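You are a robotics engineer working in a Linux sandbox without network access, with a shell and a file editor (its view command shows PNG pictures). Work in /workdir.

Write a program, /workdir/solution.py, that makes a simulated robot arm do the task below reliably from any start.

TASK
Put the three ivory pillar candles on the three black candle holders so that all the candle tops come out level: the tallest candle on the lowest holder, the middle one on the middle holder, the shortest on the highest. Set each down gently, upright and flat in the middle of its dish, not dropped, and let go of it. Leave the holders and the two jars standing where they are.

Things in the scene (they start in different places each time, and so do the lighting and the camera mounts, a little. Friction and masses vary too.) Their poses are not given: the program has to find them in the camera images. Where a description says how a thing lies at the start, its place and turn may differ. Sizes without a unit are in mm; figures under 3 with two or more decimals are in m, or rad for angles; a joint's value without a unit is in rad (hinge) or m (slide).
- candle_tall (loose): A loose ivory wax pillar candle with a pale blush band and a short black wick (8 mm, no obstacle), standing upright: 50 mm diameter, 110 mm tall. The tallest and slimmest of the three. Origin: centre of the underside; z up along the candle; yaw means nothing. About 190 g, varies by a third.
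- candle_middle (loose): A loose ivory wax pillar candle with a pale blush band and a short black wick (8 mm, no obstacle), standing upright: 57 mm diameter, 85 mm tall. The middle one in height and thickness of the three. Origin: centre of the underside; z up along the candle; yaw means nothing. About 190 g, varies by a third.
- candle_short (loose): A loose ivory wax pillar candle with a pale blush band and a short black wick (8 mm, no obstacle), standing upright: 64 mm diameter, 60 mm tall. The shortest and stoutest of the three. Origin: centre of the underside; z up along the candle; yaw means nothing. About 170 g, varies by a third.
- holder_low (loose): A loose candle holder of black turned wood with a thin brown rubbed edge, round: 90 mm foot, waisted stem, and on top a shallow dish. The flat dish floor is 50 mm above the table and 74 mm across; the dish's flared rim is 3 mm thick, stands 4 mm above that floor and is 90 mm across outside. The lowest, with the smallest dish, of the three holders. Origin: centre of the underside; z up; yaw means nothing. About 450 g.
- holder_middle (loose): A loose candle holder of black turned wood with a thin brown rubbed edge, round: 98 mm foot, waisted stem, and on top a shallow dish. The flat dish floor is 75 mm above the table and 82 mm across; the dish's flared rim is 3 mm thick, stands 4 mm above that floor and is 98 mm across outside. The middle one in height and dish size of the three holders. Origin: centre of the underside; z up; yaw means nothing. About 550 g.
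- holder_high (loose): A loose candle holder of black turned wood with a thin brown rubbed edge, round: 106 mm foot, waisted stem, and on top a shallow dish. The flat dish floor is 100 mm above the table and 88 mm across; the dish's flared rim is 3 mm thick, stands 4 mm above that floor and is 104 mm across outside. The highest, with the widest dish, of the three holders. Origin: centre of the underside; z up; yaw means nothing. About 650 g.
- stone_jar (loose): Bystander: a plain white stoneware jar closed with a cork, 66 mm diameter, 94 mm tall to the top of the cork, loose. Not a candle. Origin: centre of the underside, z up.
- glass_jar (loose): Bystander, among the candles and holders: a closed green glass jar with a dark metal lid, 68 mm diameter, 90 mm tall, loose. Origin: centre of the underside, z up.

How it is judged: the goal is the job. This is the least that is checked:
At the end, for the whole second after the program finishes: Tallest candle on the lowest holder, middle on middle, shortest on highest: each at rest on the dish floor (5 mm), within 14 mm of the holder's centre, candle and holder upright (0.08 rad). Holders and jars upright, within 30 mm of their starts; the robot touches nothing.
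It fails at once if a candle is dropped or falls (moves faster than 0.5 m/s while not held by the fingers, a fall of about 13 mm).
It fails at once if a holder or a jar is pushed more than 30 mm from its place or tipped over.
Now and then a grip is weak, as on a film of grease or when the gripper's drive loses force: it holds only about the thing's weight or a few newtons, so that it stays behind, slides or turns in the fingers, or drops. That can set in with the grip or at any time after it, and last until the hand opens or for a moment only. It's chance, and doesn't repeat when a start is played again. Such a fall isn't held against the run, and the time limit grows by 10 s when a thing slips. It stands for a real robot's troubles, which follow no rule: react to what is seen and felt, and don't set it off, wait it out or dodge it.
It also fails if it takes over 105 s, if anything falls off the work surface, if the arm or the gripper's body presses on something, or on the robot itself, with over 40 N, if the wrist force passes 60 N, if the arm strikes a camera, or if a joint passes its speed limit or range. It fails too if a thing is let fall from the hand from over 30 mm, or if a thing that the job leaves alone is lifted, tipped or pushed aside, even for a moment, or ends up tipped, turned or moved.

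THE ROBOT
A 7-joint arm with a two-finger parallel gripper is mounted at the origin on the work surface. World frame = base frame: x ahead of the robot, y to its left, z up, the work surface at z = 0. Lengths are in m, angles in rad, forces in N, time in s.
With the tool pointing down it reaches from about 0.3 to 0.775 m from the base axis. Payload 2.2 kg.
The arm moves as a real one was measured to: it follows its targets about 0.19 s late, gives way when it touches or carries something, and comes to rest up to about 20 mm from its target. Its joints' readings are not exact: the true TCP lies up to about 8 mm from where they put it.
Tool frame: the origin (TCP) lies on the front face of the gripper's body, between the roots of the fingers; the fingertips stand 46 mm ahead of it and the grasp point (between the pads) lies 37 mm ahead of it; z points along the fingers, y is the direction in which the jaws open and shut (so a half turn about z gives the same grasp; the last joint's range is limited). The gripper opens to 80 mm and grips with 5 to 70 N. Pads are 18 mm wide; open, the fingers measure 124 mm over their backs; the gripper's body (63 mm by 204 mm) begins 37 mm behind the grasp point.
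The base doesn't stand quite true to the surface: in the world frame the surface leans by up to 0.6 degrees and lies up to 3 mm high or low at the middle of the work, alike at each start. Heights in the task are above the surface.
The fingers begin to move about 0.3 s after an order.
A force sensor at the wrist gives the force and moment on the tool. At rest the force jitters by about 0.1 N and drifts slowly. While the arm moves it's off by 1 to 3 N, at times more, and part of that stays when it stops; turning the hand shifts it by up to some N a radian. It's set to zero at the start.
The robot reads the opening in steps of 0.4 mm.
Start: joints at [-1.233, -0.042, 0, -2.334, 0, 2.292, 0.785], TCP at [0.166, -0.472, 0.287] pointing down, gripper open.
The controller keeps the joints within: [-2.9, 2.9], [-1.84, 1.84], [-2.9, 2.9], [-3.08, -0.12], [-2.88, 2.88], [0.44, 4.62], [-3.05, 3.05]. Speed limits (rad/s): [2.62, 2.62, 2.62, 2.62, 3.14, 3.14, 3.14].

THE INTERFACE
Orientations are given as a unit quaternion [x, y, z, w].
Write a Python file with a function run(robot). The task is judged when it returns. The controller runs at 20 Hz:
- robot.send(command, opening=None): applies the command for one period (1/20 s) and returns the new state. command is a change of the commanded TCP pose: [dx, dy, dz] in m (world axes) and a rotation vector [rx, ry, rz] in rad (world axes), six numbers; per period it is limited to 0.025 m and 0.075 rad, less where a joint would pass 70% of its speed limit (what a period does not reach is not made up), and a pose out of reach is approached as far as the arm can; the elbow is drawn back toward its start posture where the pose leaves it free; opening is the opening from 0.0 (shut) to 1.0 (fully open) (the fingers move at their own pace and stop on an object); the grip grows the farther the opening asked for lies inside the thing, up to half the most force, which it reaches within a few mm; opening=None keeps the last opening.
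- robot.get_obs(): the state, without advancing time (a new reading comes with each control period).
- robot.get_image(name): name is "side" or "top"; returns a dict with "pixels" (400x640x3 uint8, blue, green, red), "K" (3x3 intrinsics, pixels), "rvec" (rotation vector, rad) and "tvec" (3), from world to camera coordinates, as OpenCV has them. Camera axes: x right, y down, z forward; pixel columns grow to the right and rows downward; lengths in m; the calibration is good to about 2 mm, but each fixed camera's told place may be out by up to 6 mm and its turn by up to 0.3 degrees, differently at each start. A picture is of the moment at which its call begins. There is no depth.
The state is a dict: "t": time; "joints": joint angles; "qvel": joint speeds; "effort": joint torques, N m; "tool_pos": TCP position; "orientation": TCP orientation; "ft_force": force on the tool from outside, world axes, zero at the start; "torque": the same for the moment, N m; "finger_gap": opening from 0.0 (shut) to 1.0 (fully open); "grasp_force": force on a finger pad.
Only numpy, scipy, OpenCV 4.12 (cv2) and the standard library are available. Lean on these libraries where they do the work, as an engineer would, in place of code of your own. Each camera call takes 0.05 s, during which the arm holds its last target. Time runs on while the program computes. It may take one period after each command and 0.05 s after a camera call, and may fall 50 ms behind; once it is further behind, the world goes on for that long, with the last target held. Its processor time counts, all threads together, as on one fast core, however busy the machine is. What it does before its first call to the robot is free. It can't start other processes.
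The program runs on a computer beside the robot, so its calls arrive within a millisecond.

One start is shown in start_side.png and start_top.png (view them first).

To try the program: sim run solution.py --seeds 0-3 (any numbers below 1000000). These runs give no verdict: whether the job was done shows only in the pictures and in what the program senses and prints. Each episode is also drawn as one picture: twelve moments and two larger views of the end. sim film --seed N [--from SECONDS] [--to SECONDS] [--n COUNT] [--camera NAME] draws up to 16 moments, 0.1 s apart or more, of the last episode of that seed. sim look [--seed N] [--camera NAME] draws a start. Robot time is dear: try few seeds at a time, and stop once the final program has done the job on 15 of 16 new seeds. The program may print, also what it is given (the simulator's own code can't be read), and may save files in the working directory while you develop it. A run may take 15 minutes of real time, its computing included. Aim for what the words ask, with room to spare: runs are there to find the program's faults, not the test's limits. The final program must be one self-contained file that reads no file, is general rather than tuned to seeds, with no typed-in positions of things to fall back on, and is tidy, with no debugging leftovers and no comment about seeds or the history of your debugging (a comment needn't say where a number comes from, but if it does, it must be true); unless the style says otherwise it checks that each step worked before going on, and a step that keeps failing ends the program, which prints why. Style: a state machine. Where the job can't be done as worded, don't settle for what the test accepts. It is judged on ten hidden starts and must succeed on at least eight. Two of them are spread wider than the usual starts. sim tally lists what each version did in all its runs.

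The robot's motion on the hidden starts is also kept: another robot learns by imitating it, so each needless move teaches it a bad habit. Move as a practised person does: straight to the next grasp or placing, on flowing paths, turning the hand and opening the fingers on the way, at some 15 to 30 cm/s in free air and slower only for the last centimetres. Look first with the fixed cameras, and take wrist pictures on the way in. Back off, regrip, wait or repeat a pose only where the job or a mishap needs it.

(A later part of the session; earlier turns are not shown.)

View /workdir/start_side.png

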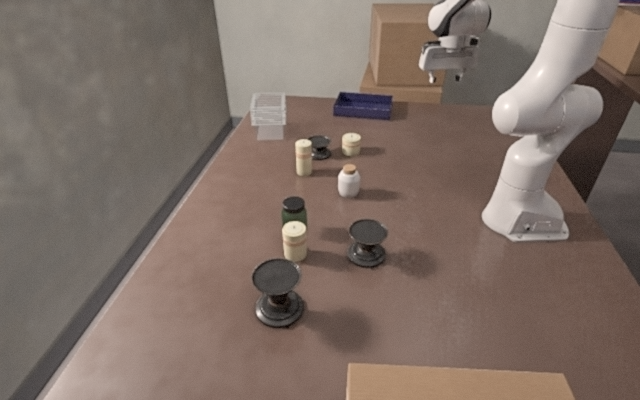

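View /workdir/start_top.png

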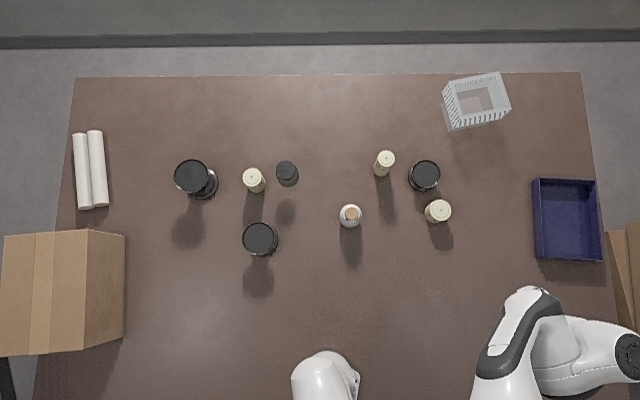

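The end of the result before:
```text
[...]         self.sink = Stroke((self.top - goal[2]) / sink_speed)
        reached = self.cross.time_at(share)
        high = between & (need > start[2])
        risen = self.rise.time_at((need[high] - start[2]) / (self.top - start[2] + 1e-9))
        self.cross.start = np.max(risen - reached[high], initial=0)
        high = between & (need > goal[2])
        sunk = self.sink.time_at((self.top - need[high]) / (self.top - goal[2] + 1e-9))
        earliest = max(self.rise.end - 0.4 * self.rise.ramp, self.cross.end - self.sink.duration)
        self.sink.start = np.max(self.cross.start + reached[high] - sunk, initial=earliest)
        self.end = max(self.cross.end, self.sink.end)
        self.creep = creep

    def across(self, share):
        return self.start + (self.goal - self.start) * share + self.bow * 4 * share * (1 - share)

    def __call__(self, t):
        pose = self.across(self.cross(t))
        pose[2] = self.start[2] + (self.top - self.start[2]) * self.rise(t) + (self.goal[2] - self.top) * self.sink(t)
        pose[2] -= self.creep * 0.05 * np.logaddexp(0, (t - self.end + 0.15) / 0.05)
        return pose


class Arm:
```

```bash
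cd /workdir; sed -i 's/^GRIP_DEPTHS = .*/GRIP_DEPTHS = (0.033, 0.024, 0.017)    # of the fingertips below a candle'"'"'s top; less in tight places/' solution.py; python3 mc2.py | head -3; sed -n '/^# -* the job/,$p' solution.py; python3 -m pyflakes solution.py 2>&1 | head
```

```text
reach carry load entry q7 rmin zmax ta tb turn depth
[[ 0.001   0.001   0.01   -0.0017 -2.6819  0.3148 -0.333  -4.9014 -4.8529 -2.6036  0.024 ]
 [ 0.013   0.013   0.01   -0.0013 -2.6708  0.3322 -0.333  -4.5044 -4.5525 -2.1812  0.024 ]
# ---------------------------------------------------------------- the job

GRIP_DEPTHS = (0.033, 0.024, 0.017)    # of the fingertips below a candle's top; less in tight places
FIRM_GRIP = 28.0                # pad force
TOUCH_GAP, TOUCH_SPEED, TOUCH_FORCE = 0.014, 0.025, 2.5    # the slow last stretch onto a dish
BUMP_FORCE = 9.0
MAX_SLIDE = 0.022               # of a candle in the fingers, allowed for when one is suspected
CENTRED = 0.008                 # a candle farther than this from its dish's middle is placed again
MAX_TRIES = 5


class Job:
    """The state machine. Each state is a method that returns the next one.

    survey > choose > reach > grip > carry > lower > release > choose ... > withdraw > inspect.
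    Mishaps lead to set_back (a weak grip), recover (candle lost, or a bump) and search.
    """

    def __init__(self, robot):
        self.things = make_things()
        self.candles, self.holders = self.things[:3], self.things[3:6]
        self.holder_of = dict(zip(self.candles, self.holders))
        self.estimate = Estimate(self.things)
        self.arm = Arm(robot, self.estimate)
        self.home = self.arm.aim.copy()
        self.status = dict.fromkeys(self.candles, "waiting")    # then "placed" and "seen", or "lost"
        self.tries = dict.fromkeys(self.candles, 0)
        self.candle = self.grasp = None     # the candle at hand, and the depth and yaw to grasp it with
        self.hang = None                    # its underside in the hand's frame
        self.slid = 0.0                     # how far it may have slid down since
        self.path = self.motion = None
        self.free_force, self.bumped = np.zeros(3), False

    def run(self):
        state = self.survey
        while state:
            state = state()

    # -- states

    def survey(self):
        """Find all eight things with the fixed cameras."""
        for _ in range(3):
            top, side = self.arm.look("top"), self.arm.look("side")
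            find_things(top, side, self.things)
            missing = [t.name for t in self.things if t.pos is None]
            if not missing:
                break
        else:
            raise Failure("cannot find the " + ", the ".join(missing))
        for thing in self.things:
            self.estimate.put(thing, thing.pos)
        for view, reach in ((top, 2.25), (side, 5.25)):
            for thing in self.things if view is top else self.candles + self.holders:
                self.estimate.see_thing(view, thing, reach, self.things)
        return self.choose

    def choose(self):
        """Take the candle that begins the shortest round with room for the hand."""
        if self.those("lost"):
            return self.search
        if not self.those("waiting"):
            return self.withdraw
        plans = (self.rate(order) for order in itertools.permutations(self.those("waiting")))
        _, self.candle, self.grasp = min(plans, key=lambda plan: plan[0])
        return self.reach

    def reach(self):
        """Bring the open fingers down around the candle."""
        arm, candle = self.arm, self.candle
        depth, yaw = self.grasp
        self.count_try()
        arm.opening, self.free_force = 1.0, arm.force

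        def goal():
            return np.append(candle.pos + UP * (candle.height + FINGER_LENGTH - depth), yaw)

        self.path = Arch(arm.aim, goal(), self.things)
        for t in self.travel(goal, gate=depth):
            if self.bumped:
                self.say(f"held up on the way to the {candle.name}")
                arm.opening = 1.0
                self.halt()
                self.let_go(WIDE_OPEN)
                self.status[candle] = "lost"
                return self.search
            if t > self.path.end - 0.25:
                arm.opening = 0.0
            if t > self.path.end:
                self.free_force = arm.force
                return self.grip

    def grip(self):
        """Close the fingers, and check that they stop at the candle's width."""
        arm, candle = self.arm, self.candle
        arm.opening, deadline, gap = 0.0, arm.time + 1.5, FULL_OPENING
        while arm.time < deadline:
            arm.hold(trimming=arm.squeeze < 0.5)
            if abs(arm.gap - 2 * candle.radius) < 0.003 and abs(gap - arm.gap) < 0.0005 and arm.squeeze > 0.5:
                self.hang, self.slid = arm.turn.inv().apply(candle.pos - arm.pos) * [1, 0, 1], 0.0
                return self.carry
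            gap = arm.gap
        self.say(f"the fingers stopped at {arm.gap * 1000:.0f} mm, not on the {candle.name}")
        self.let_go(WIDE_OPEN)
        self.status[candle] = "lost"
        return self.search

    def carry(self):
        """Take the candle to just above its dish, feeling and watching that it stays in the fingers."""
        arm, candle, holder = self.arm, self.candle, self.holder_of[self.candle]
        others = [t for t in self.things if t is not candle]
        yaw = choose_yaw(holder.pos + UP * (holder.floor + self.hang[2]), arm.aim, others)[0]

        def goal():
            above = holder.pos + UP * (holder.floor + TOUCH_GAP + self.slid)
            return np.append(above - hand_rotation(yaw).apply(self.hang), yaw)

        # Straight up at first, so that the fingers cannot topple a candle that stays behind.
        path = self.path = Arch(arm.aim, goal(), others, load=(candle.radius, candle.radius, -self.hang[2] - 0.008),
                                lift=self.grasp[0] + 0.008, creep=TOUCH_SPEED)
        self.motion, arm.loaded, looked, weak = self.travel(goal, gate=0.0), True, False, 0
        for t in self.motion:
            if self.dropped():
                return self.recover
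            if self.bumped:
                return self.back_off
            weak = weak + 1 if arm.squeeze < FIRM_GRIP else 0
            if weak > 1:
                if t < path.cross.start + 0.1 and not self.slid:
                    return self.set_back
                self.slid = MAX_SLIDE
            if not looked and t > path.cross.end - 0.7:
                looked, self.slid = True, max(self.slid, self.slide_seen(others))
            if t > path.end - 0.1:
                return self.lower

    def lower(self):
        """Sink slowly until the dish takes the candle's weight."""
        arm, forces = self.arm, [self.arm.force[2]]
        for _ in self.motion:
            if self.dropped():
                return self.recover
            if min(arm.force[2], forces[-1]) - np.median(forces) > TOUCH_FORCE:
                return self.release if self.over_dish() else self.back_off
            if arm.pos[2] < self.path.goal[2] - TOUCH_GAP - self.slid - 0.025:
                raise Failure(f"felt no dish under the {self.candle.name}")
            forces.append(arm.force[2])

    def release(self):
        """Stop pressing and open the fingers. The next clear picture checks the placing."""
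        arm, candle, holder = self.arm, self.candle, self.holder_of[self.candle]
        arm.aim[2] = arm.pos[2]
        self.let_go(2 * candle.radius + 0.008)
        self.estimate.put(candle, holder.pos, holder.floor)
        self.status[candle] = "placed"
        self.say(f"set the {candle.name} down on the {holder.name}")
        return self.choose

    def withdraw(self):
        """Lift the hand clear of the candles."""
        if self.arm.aim[2] < 0.25:
            self.go(np.append(self.arm.aim[:2], [0.26, self.arm.aim[3]]))
        return self.inspect

    def inspect(self):
        """Make sure that every candle has been seen in the middle of its dish."""
        self.review(self.arm.look("top"))
        side = self.arm.look("side")
        for candle in self.those("placed"):
            self.status[candle] = "seen" if self.stands_at(side, candle, candle.pos, 0.007) else "lost"
        if len(self.those("seen")) < len(self.candles):
            return self.choose
        self.say("all three candles stand on their holders")
        return None

    def set_back(self):
        """The grip went weak on lifting: put the candle back and grip it anew."""
        arm, candle, start = self.arm, self.candle, self.path.start
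        self.say(f"weak grip on the {candle.name}")
        self.count_try()
        self.halt()
        path = Arch(arm.aim, start, [], sink_speed=0.06)
        for t in np.arange(0, path.end + arm.DELAY, PERIOD):
            if self.dropped():
                return self.recover
            if arm.force[2] - self.free_force[2] > BUMP_FORCE:
                arm.aim[2] = arm.pos[2]
                break
            arm.follow(path, t)
        self.let_go(2 * candle.radius + 0.006)
        if arm.aim[2] > start[2] + 0.003:
            self.go(start, [])
        return self.grip

    def back_off(self):
        """The candle met something short of its dish: lift it and set off again."""
        self.say(f"the {self.candle.name} was held up on its way")
        self.count_try()
        self.halt()
        self.go(self.arm.aim + [0, 0, 0.03, 0], [])
        self.slid = MAX_SLIDE
        return self.carry

    def recover(self):
        """The candle has left the fingers: try again at once if it stayed behind, else look for it."""
        arm, candle = self.arm, self.candle
        self.say(f"the {candle.name} slipped out")
        arm.opening, arm.loaded = 1.0, False
        self.halt()
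        self.let_go(WIDE_OPEN)
        if self.stands_at(arm.look("side"), candle, candle.pos, 0.005):
            return self.choose
        self.estimate.put(candle, arm.pos)
        self.status[candle] = "lost"
        return self.search

    def search(self):
        """Move the arm out of the top camera's way and find the lost candle."""
        arm, candle = self.arm, self.those("lost")[0]
        aside = bearing(candle.pos) + (0.9 if bearing(candle.pos) < -0.3 else -0.9)
        yaw = aside + np.clip(arm.aim[3] - aside, -3.2, 1.5)
        highest = replace(candle, pos=candle.pos * [1, 1, 0] + UP * self.holders[-1].floor)
        for pose in (np.append(0.38 * heading(aside)[:2], [0.27, yaw]), self.home):
            self.go(pose, self.things + [highest])
            top, side = arm.look("top"), arm.look("side")
            pos = self.find_candle(candle, top, side)
            if pos is not None:
                self.note(top, candle, pos)
                self.remeasure(top)
                return self.choose
        raise Failure(f"the {candle.name} is not standing upright anywhere in sight")

    # -- planning

    def those(self, status):
        return [c for c in self.candles if self.status[c] == status]

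    def count_try(self):
        self.tries[self.candle] += 1
        if self.tries[self.candle] > MAX_TRIES:
            raise Failure(f"the {self.candle.name} is still not on its holder after {MAX_TRIES} tries")

    def rate(self, order):
        """The cost of moving the candles in this order, with the first candle and its grasp."""
        scene = {t: t for t in self.things}
        pose, total, grasps = self.arm.aim, 0.0, []
        for candle in order:
            holder = self.holder_of[candle]
            others = [t for key, t in scene.items() if key is not candle]
            options = []
            for depth in GRIP_DEPTHS:
                yaw, room, cost = choose_yaw(candle.pos + UP * (candle.height + FINGER_LENGTH - depth), pose, others)
                options.append((cost + 150 * (GRIP_DEPTHS[0] - depth), depth, yaw))
                if room > 0.015:
                    break
            cost, depth, yaw = min(options)
            taken = any(t.kind == "candle" and np.linalg.norm(t.pos[:2] - holder.pos[:2]) < 0.05 for t in others)
            total += cost + np.linalg.norm(candle.pos[:2] - pose[:2]) / SPEED + 100 * taken
            grasps.append((depth, yaw))
            pose = np.append(holder.pos, yaw)
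            scene[candle] = replace(candle, pos=holder.pos + UP * holder.floor)
        return total, order[0], grasps[0]

    # -- acting

    def travel(self, goal, gate):
        """Follow the path to a goal that the pictures taken on the way refine; yields the path's time.

        The descent eases off if the hand is not in line when it comes down to gate above the goal.
        """
        arm, path = self.arm, self.path
        arm.read()
        glances = [max(path.cross.end - 1.3, path.cross.start + 0.3), path.cross.end - 0.25]
        t, pace, last, patience = 0.0, 1.0, arm.time, arm.time + path.end + 3.0
        while True:
            if glances and t > glances[0]:
                glances.pop(0)
                top = arm.look("top")
                seen = self.estimate.see_wrist(top, arm.joints, arm.joint_speeds)
                if not seen and not glances and t < path.end - 0.5:
                    glances.append(t + 0.2)
                self.review(top)
            pending = goal() - path.goal
            path.goal += 0.25 * pending
            off = np.linalg.norm(arm.error[:2] + pending[:2])
            near = t > path.sink.start and 0 < arm.aim[2] - path.goal[2] - gate < 0.03 and arm.time < patience
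            pace += 0.3 * ((np.clip((0.007 - off) / 0.003, 0, 1) if near else 1.0) - pace)
            arm.read()
            t, last = t + pace * min(arm.time - last, 3 * PERIOD), arm.time
            arm.follow(path, t, pace)
            self.bumped = np.linalg.norm(arm.force - self.free_force) > BUMP_FORCE
            yield t

    def go(self, goal, things=None):
        path = Arch(self.arm.aim, goal, self.things if things is None else things)
        for t in np.arange(0, path.end + self.arm.DELAY, PERIOD):
            self.arm.follow(path, t)

    def halt(self):
        """Coast to a stop, sinking no further."""
        arm, fade = self.arm, 0.08
        start, speed = arm.aim.copy(), arm.speed.copy()
        start[2], speed[2] = max(start[2], arm.pos[2]), max(speed[2], 0)
        for t in np.arange(1, 6) * PERIOD:
            arm.step(start + speed * fade * (1 - np.exp(-t / fade)), speed * np.exp(-t / fade), trimming=False)

    def let_go(self, gap):
        arm = self.arm
        arm.opening, deadline = 1.0, arm.time + 2.5
        while arm.gap < gap:
            if arm.time > deadline:
                raise Failure("the fingers do not open")
            arm.hold()
        arm.loaded = False

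    def say(self, news):
        print(f"{self.arm.time:5.1f} s  {news}")

    # -- checking

    def dropped(self):
        return self.arm.gap < 2 * self.candle.radius - 0.005

    def over_dish(self):
        """Whether what the candle has just touched can be its dish."""
        holder = self.holder_of[self.candle]
        offset = self.arm.pos + self.arm.turn.apply(self.hang) - holder.pos - UP * holder.floor
        return np.linalg.norm(offset[:2]) < CENTRED and offset[2] < self.grasp[0] + 0.005

    def slide_seen(self, others):
        """How far the side camera shows the candle to have slid down in the fingers."""
        arm = self.arm
        side = arm.look("side")
        pos = arm.pos + arm.turn.apply(self.hang)
        shift, score = match(side, self.candle, pos, 12, others + arm.screens())
        fall = -np.linalg.solve(side.slope(pos)[:, [0, 2]], shift)[1]
        return min(fall, MAX_SLIDE) if (score or 0) > 0.45 and fall > 0.007 else 0.0

    def note(self, top, candle, pos):
        """Record where a candle has been seen standing, and whether that is where it belongs."""
        under = min(self.holders, key=lambda h: np.linalg.norm(h.pos + UP * h.floor - pos))
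        on_holder = np.linalg.norm(under.pos[:2] - pos[:2]) < under.radius
        self.estimate.put(candle, pos, under.floor if on_holder else 0.0)
        self.estimate.see_thing(top, candle, 1.5, self.things + self.arm.screens())
        home = self.holder_of[candle]
        off = np.linalg.norm(home.pos[:2] - candle.pos[:2])
        self.status[candle] = "seen" if off < CENTRED else "waiting"
        self.say(f"the {candle.name} is seen {off * 1000:.0f} mm from the middle of the {home.name}")

    def review(self, top):
        """Check the placed candles that the top camera sees clearly."""
        for candle in self.those("placed"):
            pos, score = locate(top, candle, candle.pos, 6, self.things + self.arm.screens())
            if (score or 0) > GOOD_MATCH["top"]:
                self.note(top, candle, pos)

    def stands_at(self, side, candle, pos, tolerance):
        """Whether the side camera, which judges distance less well, shows the candle upright at pos."""
        shift, score = match(side, candle, pos, 6, self.things + self.arm.screens())
        offset = np.linalg.solve(side.slope(pos)[:, :2], shift)
        return (score or 0) > GOOD_MATCH["side"] and np.linalg.norm(offset * [1, 0.55]) < tolerance

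    def find_candle(self, candle, top, side):
        """Where the candle stands, on the table or on a holder; None if it is not seen standing."""
        others = [t for t in self.things if t is not candle]
        screens = others + self.arm.screens()
        starts = [pos + UP * self.estimate.table_height(pos) for _, pos in round_spots(top, candle, 6)]
        fits = [(0.0, None)]
        for start in starts + [h.pos + UP * h.floor for h in self.holders]:
            pos, above = locate(top, candle, start, 12, screens)
            taken = any(t.kind == "candle" and np.linalg.norm(t.pos[:2] - pos[:2]) < 0.045 for t in others)
            if (above or 0) > GOOD_MATCH["top"] and not taken:
                beside = match(side, candle, pos, 3, screens)[1]
                fits.append((above + (0.4 if beside is None else beside), pos))
        score, pos = max(fits, key=lambda fit: fit[0])
        return pos if score > 0.95 else None

    def remeasure(self, top):
        """Follow whatever a falling candle has nudged."""
        screens = self.things + self.arm.screens()
        for thing in self.candles + self.holders:
            pos, score = locate(top, thing, thing.pos, 9, screens)
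            if (score or 0) > GOOD_MATCH["top"] and np.linalg.norm(pos - thing.pos) > 0.003:
                if thing.kind == "candle":
                    self.note(top, thing, pos)
                else:
                    self.estimate.put(thing, pos)
                    self.estimate.see_thing(top, thing, 1.5, screens)


def run(robot):
    try:
        Job(robot).run()
    except Failure as reason:
        print("stopped:", reason)
```

```bash
cd /workdir; python3 - <<'E'
s=open('solution.py').read()
def R(a,b):
    global s
    assert s.count(a)==1,(a,s.count(a)); s=s.replace(a,b)
R("set_back (a weak grip), recover (candle lost, or a bump) and search.","set_back (a weak grip), back_off (a bump), recover (a slip) and search.")
R("0.014, 0.025, 2.5 ","0.014, 0.025, 3.0 ")
R("- self.slid - 0.025:","- self.slid - 0.032:")
R("FIRM_GRIP = 28.0                # pad force","FIRM_GRIP = 28.0                # pad force below which a grip counts as weak")
R('''        for view, reach in ((top, 2.25), (side, 5.25)):
            for thing in self.things if view is top else self.candles + self.holders:
                self.estimate.see_thing(view, thing, reach, self.things)
''','''        for thing in self.things:
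            self.estimate.see_thing(top, thing, 2.25, self.things)
        for thing in self.candles + self.holders:
            self.estimate.see_thing(side, thing, 5.25, self.things)
''')
open('solution.py','w').write(s)
E
sim run solution.py --seeds 100-107
```

```text
seed 100: ran (26.59 s, 0.19 s of it while the program computed)
  peaks (forces smoothed over 0.04 s; joint_speed as a share of its limit): {'wrist_N': 5.4, 'joint_speed': 0.35}
  printed:
      7.6 s  set the middle candle down on the middle holder
     10.7 s  the middle candle is seen 2 mm from the middle of the middle holder
     16.0 s  set the short candle down on the high holder
     18.3 s  the short candle is seen 5 mm from the middle of the high holder
     24.0 s  set the tall candle down on the low holder
     25.2 s  all three candles stand on their holders
seed 101: ran (24.37 s, 0.23 s of it while the program computed)
  peaks (forces smoothed over 0.04 s; joint_speed as a share of its limit): {'wrist_N': 5.77, 'joint_speed': 0.28}
  printed:
      7.8 s  set the middle candle down on the middle holder
     10.2 s  the middle candle is seen 4 mm from the middle of the middle holder
     15.8 s  set the short candle down on the high holder
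     17.7 s  the short candle is seen 3 mm from the middle of the high holder
     21.8 s  set the tall candle down on the low holder
     23.0 s  all three candles stand on their holders
seed 102: ran (24.28 s, 0.18 s of it while the program computed)
  peaks (forces smoothed over 0.04 s; joint_speed as a share of its limit): {'wrist_N': 5.39, 'joint_speed': 0.29}
  printed:
      7.2 s  set the middle candle down on the middle holder
      8.7 s  the middle candle is seen 1 mm from the middle of the middle holder
     14.3 s  set the tall candle down on the low holder
     16.2 s  the tall candle is seen 1 mm from the middle of the low holder
     21.7 s  set the short candle down on the high holder
     22.9 s  all three candles stand on their holders
seed 103: ran (22.54 s, 0.19 s of it while the program computed)
  peaks (forces smoothed over 0.04 s; joint_speed as a share of its limit): {'wrist_N': 8.36, 'joint_speed': 0.36}
  printed:
      7.8 s  set the short candle down on the high holder
     14.0 s  set the middle candle down on the middle holder
     15.9 s  the middle candle is seen 3 mm from the middle of the middle holder
     15.9 s  the short candle is seen 3 mm from the middle of the high holder
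     20.0 s  set the tall candle down on the low holder
     21.2 s  all three candles stand on their holders
seed 104: ran (22.11 s, 0.21 s of it while the program computed)
  peaks (forces smoothed over 0.04 s; joint_speed as a share of its limit): {'wrist_N': 5.42, 'joint_speed': 0.39}
  printed:
      6.2 s  set the middle candle down on the middle holder
      7.9 s  the middle candle is seen 2 mm from the middle of the middle holder
     13.3 s  set the tall candle down on the low holder
     15.4 s  the tall candle is seen 3 mm from the middle of the low holder
     19.5 s  set the short candle down on the high holder
     20.8 s  all three candles stand on their holders
seed 105: ran (26.76 s, 0.16 s of it while the program computed)
  peaks (forces smoothed over 0.04 s; joint_speed as a share of its limit): {'wrist_N': 4.26, 'joint_speed': 0.36}
  printed:
      6.8 s  set the tall candle down on the low holder
      8.7 s  the tall candle is seen 3 mm from the middle of the low holder
     14.6 s  set the middle candle down on the middle holder
     17.0 s  the middle candle is seen 1 mm from the middle of the middle holder
     18.2 s  weak grip on the short candle
     24.2 s  set the short candle down on the high holder
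     25.4 s  all three candles stand on their holders
seed 106: ran (22.49 s, 0.19 s of it while the program computed)
  peaks (forces smoothed over 0.04 s; joint_speed as a share of its limit): {'wrist_N': 4.83, 'joint_speed': 0.38}
  printed:
      6.8 s  set the middle candle down on the middle holder
      9.1 s  the middle candle is seen 1 mm from the middle of the middle holder
     13.2 s  set the short candle down on the high holder
     17.4 s  the short candle is seen 1 mm from the middle of the high holder
     19.9 s  set the tall candle down on the low holder
     21.1 s  all three candles stand on their holders
seed 107: ran (23.37 s, 0.17 s of it while the program computed)
  peaks (forces smoothed over 0.04 s; joint_speed as a share of its limit): {'wrist_N': 5.4, 'joint_speed': 0.43}
  printed:
      7.5 s  set the tall candle down on the low holder
     12.7 s  the tall candle is seen 3 mm from the middle of the low holder
     14.3 s  set the middle candle down on the middle holder
     17.9 s  the middle candle is seen 3 mm from the middle of the middle holder
     20.8 s  set the short candle down on the high holder
     22.0 s  all three candles stand on their holders
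seed 100 drawn, picture: /workdir/pics/film_52_100.png
seed 101 drawn, picture: /workdir/pics/film_52_101.png
seed 102 drawn, picture: /workdir/pics/film_52_102.png
seed 103 drawn, picture: /workdir/pics/film_52_103.png
seed 104 drawn, picture: /workdir/pics/film_52_104.png
seed 105 drawn, picture: /workdir/pics/film_52_105.png
seed 106 drawn, picture: /workdir/pics/film_52_106.png
seed 107 drawn, picture: /workdir/pics/film_52_107.png
8 run
```

```bash
cd /workdir; sim run solution.py --seeds 108-115; sim tally | tail -3; python3 - <<'E'
import cv2,glob,numpy as np
for n,r in(('m',range(100,108)),('m2',range(108,116))):
    T=[]
    for s in r:
        a=cv2.imread(glob.glob(f'pics/film_*_{s}.png')[0])[675:];t=np.hstack([a[110:350,90:510],a[90:330,760:1060]]);cv2.putText(t,str(s),(4,20),0,.7,(0,255,255),2);T.append(cv2.resize(t,None,fx=1.35,fy=1.35))
    cv2.imwrite(n+'.png',np.vstack([np.hstack(T[i:i+2]) for i in range(0,8,2)]))
E
```

View /workdir/m.png

View /workdir/m2.png

```text
seed 108: ran (27.45 s, 0.35 s of it while the program computed)
  peaks (forces smoothed over 0.04 s; joint_speed as a share of its limit): {'wrist_N': 4.45, 'joint_speed': 0.33}
  printed:
      8.3 s  set the middle candle down on the middle holder
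     11.7 s  weak grip on the tall candle
     15.6 s  the middle candle is seen 1 mm from the middle of the middle holder
     18.3 s  set the tall candle down on the low holder
     23.3 s  the tall candle is seen 5 mm from the middle of the low holder
     24.9 s  set the short candle down on the high holder
     26.1 s  all three candles stand on their holders
seed 109: ran (22.91 s, 0.26 s of it while the program computed)
  peaks (forces smoothed over 0.04 s; joint_speed as a share of its limit): {'wrist_N': 5.15, 'joint_speed': 0.44}
  printed:
      7.7 s  set the tall candle down on the low holder
     13.9 s  set the short candle down on the high holder
     15.8 s  the tall candle is seen 3 mm from the middle of the low holder
     15.8 s  the short candle is seen 0 mm from the middle of the high holder
     20.4 s  set the middle candle down on the middle holder
     21.6 s  all three candles stand on their holders
seed 110: ran (27.31 s, 0.26 s of it while the program computed)
  peaks (forces smoothed over 0.04 s; joint_speed as a share of its limit): {'wrist_N': 5.05, 'joint_speed': 0.31}
  printed:
      6.8 s  set the short candle down on the high holder
      8.6 s  the short candle is seen 2 mm from the middle of the high holder
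     11.0 s  weak grip on the tall candle
     16.3 s  set the tall candle down on the low holder
     18.1 s  the tall candle is seen 3 mm from the middle of the low holder
     19.4 s  weak grip on the middle candle
     24.8 s  set the middle candle down on the middle holder
     26.0 s  all three candles stand on their holders
seed 111: ran (23.35 s, 0.25 s of it while the program computed)
  peaks (forces smoothed over 0.04 s; joint_speed as a share of its limit): {'wrist_N': 4.38, 'joint_speed': 0.34}
  printed:
      7.2 s  set the short candle down on the high holder
     11.9 s  the short candle is seen 2 mm from the middle of the high holder
     14.7 s  set the middle candle down on the middle holder
     16.6 s  the middle candle is seen 4 mm from the middle of the middle holder
     20.8 s  set the tall candle down on the low holder
     22.0 s  all three candles stand on their holders
seed 112: ran (25.69 s, 0.14 s of it while the program computed)
  peaks (forces smoothed over 0.04 s; joint_speed as a share of its limit): {'wrist_N': 5.08, 'joint_speed': 0.27}
  printed:
      7.8 s  set the middle candle down on the middle holder
      9.5 s  the middle candle is seen 2 mm from the middle of the middle holder
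     15.2 s  set the tall candle down on the low holder
     17.5 s  the tall candle is seen 6 mm from the middle of the low holder
     23.1 s  set the short candle down on the high holder
     24.3 s  all three candles stand on their holders
seed 113: ran (23.86 s, 0.21 s of it while the program computed)
  peaks (forces smoothed over 0.04 s; joint_speed as a share of its limit): {'wrist_N': 5.44, 'joint_speed': 0.39}
  printed:
      7.3 s  set the short candle down on the high holder
      9.3 s  the short candle is seen 3 mm from the middle of the high holder
     14.3 s  set the middle candle down on the middle holder
     19.5 s  the middle candle is seen 2 mm from the middle of the middle holder
     21.3 s  set the tall candle down on the low holder
     22.5 s  all three candles stand on their holders
seed 114: ran (22.87 s, 0.17 s of it while the program computed)
  peaks (forces smoothed over 0.04 s; joint_speed as a share of its limit): {'wrist_N': 4.94, 'joint_speed': 0.36}
  printed:
      6.5 s  set the middle candle down on the middle holder
      8.8 s  the middle candle is seen 2 mm from the middle of the middle holder
     13.3 s  set the short candle down on the high holder
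     14.9 s  the short candle is seen 3 mm from the middle of the high holder
     20.3 s  set the tall candle down on the low holder
     21.5 s  all three candles stand on their holders
seed 115: ran (22.02 s, 0.28 s of it while the program computed)
  peaks (forces smoothed over 0.04 s; joint_speed as a share of its limit): {'wrist_N': 5.26, 'joint_speed': 0.3}
  printed:
      6.2 s  set the tall candle down on the low holder
      8.2 s  the tall candle is seen 2 mm from the middle of the low holder
     13.2 s  set the short candle down on the high holder
     18.0 s  the short candle is seen 3 mm from the middle of the high holder
     19.5 s  set the middle candle down on the middle holder
     20.7 s  all three candles stand on their holders
seed 108 drawn, picture: /workdir/pics/film_60_108.png
seed 109 drawn, picture: /workdir/pics/film_60_109.png
seed 110 drawn, picture: /workdir/pics/film_60_110.png
seed 111 drawn, picture: /workdir/pics/film_60_111.png
seed 112 drawn, picture: /workdir/pics/film_60_112.png
seed 113 drawn, picture: /workdir/pics/film_60_113.png
seed 114 drawn, picture: /workdir/pics/film_60_114.png
seed 115 drawn, picture: /workdir/pics/film_60_115.png
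8 run
version 7, dev.py: 3 runs, on seeds 40-42; peak wrist force 6 N, highest fall 0 mm, largest shift of a thing to be left alone 0 mm
version 8, dev.py: 2 runs, on seeds 42-43; peak wrist force 6 N, highest fall 0 mm, largest shift of a thing to be left alone 0 mm
version 9, solution.py as it stands: 16 runs, on seeds 100-115; peak wrist force 8 N, highest fall 0 mm, largest shift of a thing to be left alone 0 mm
```

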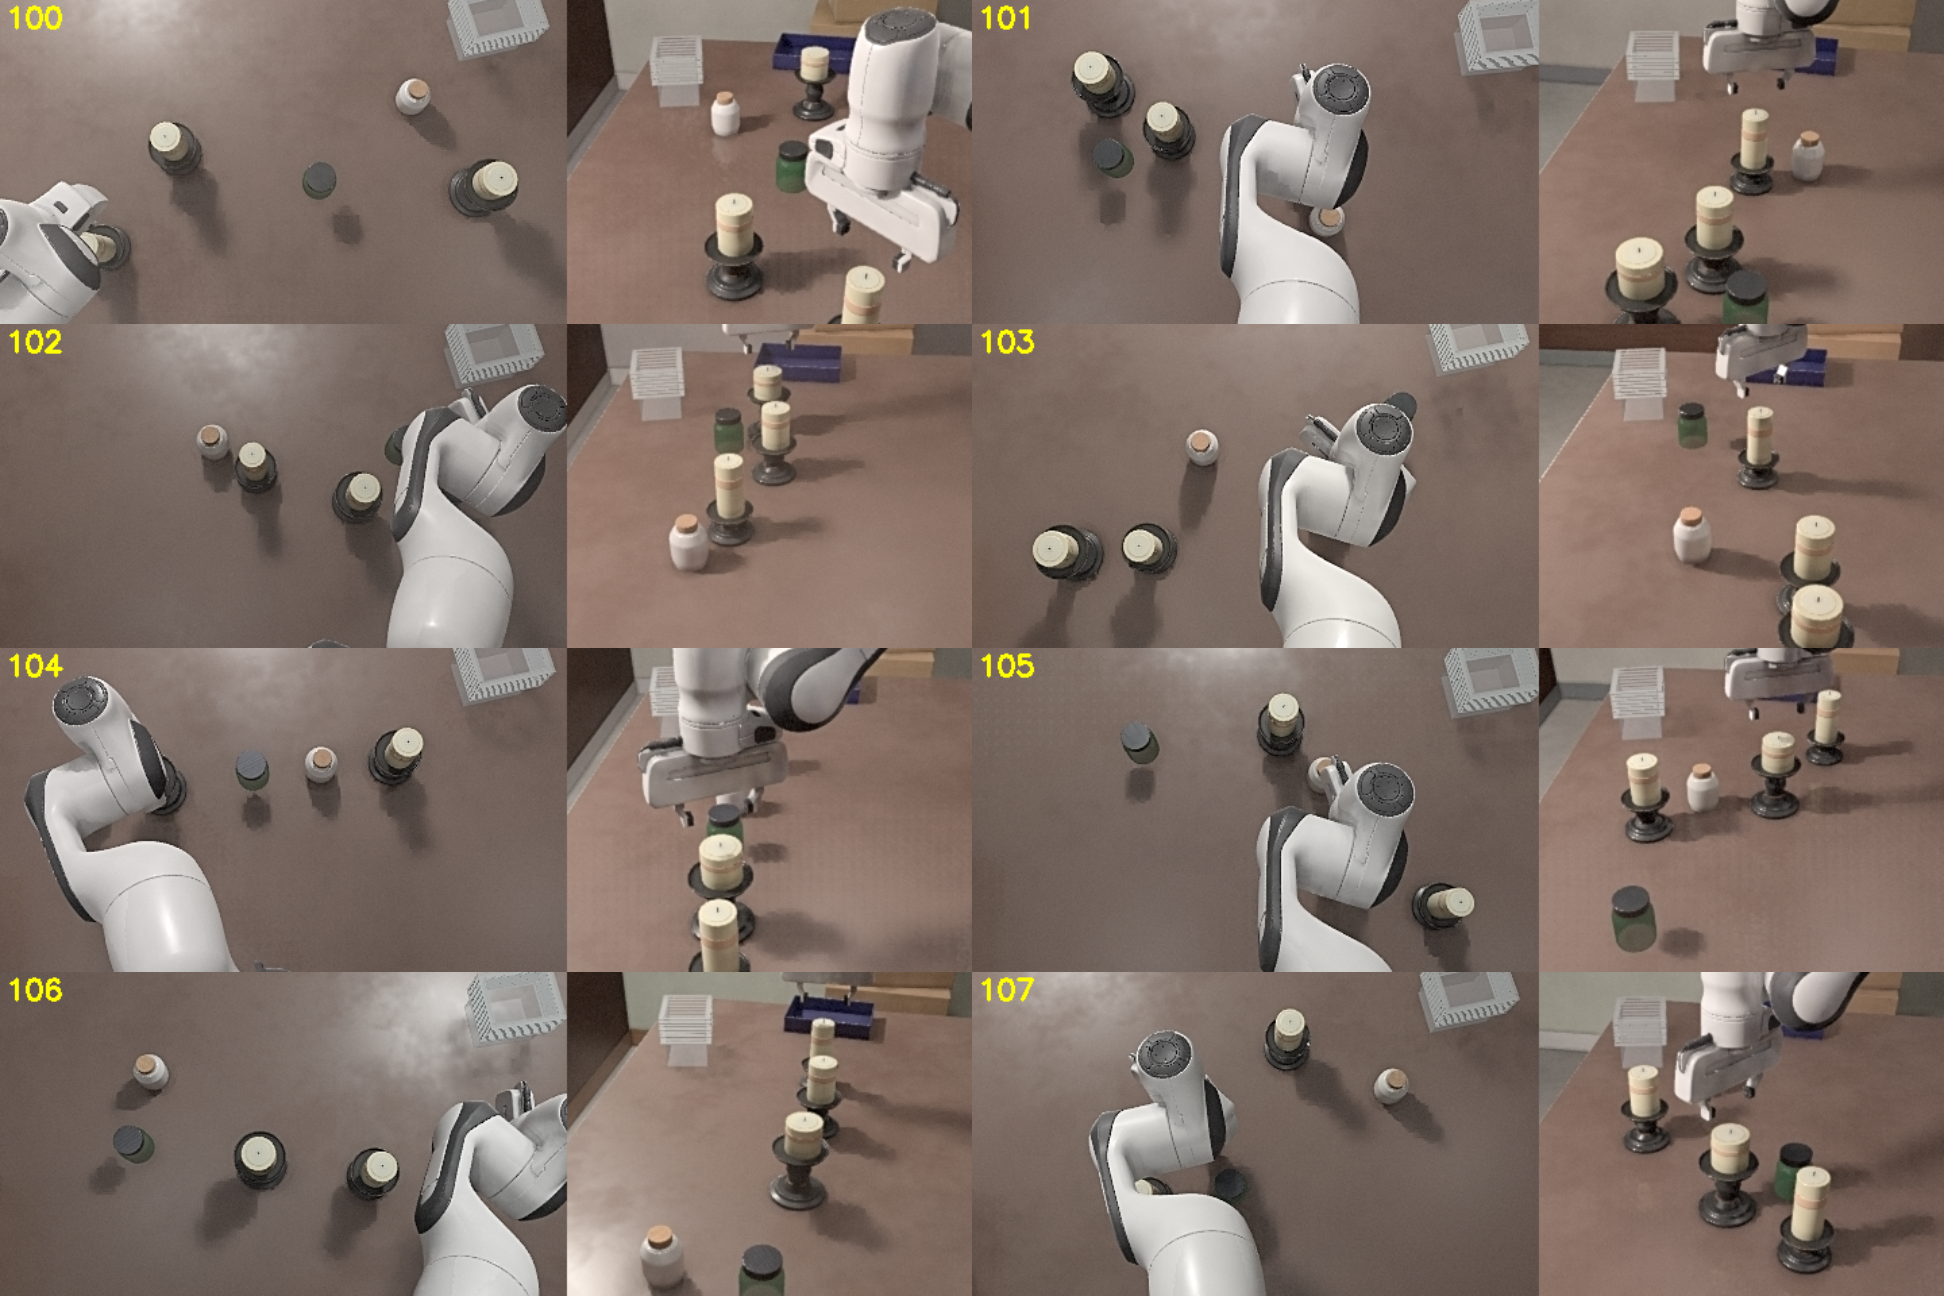

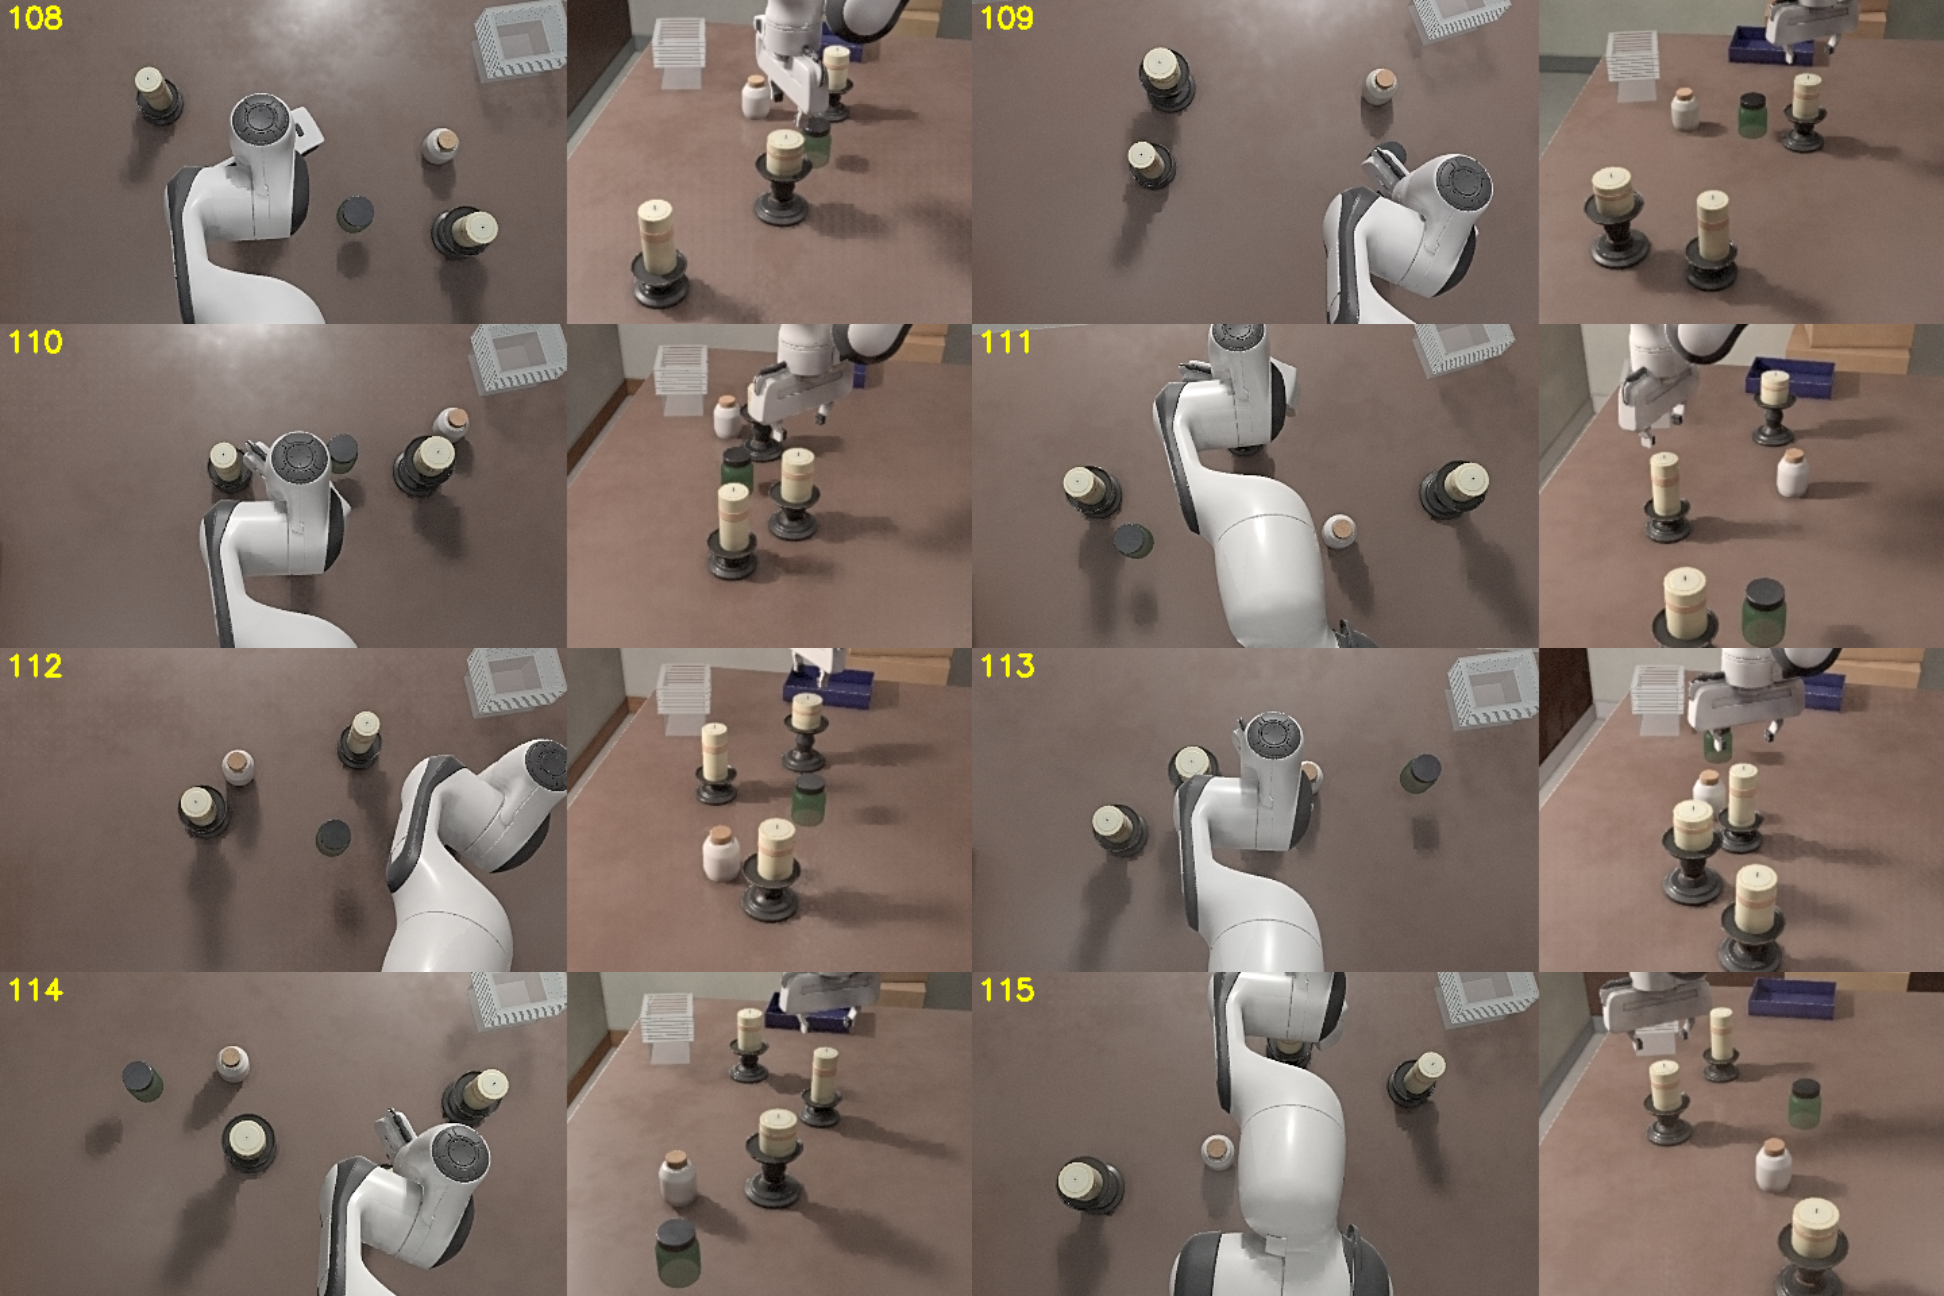

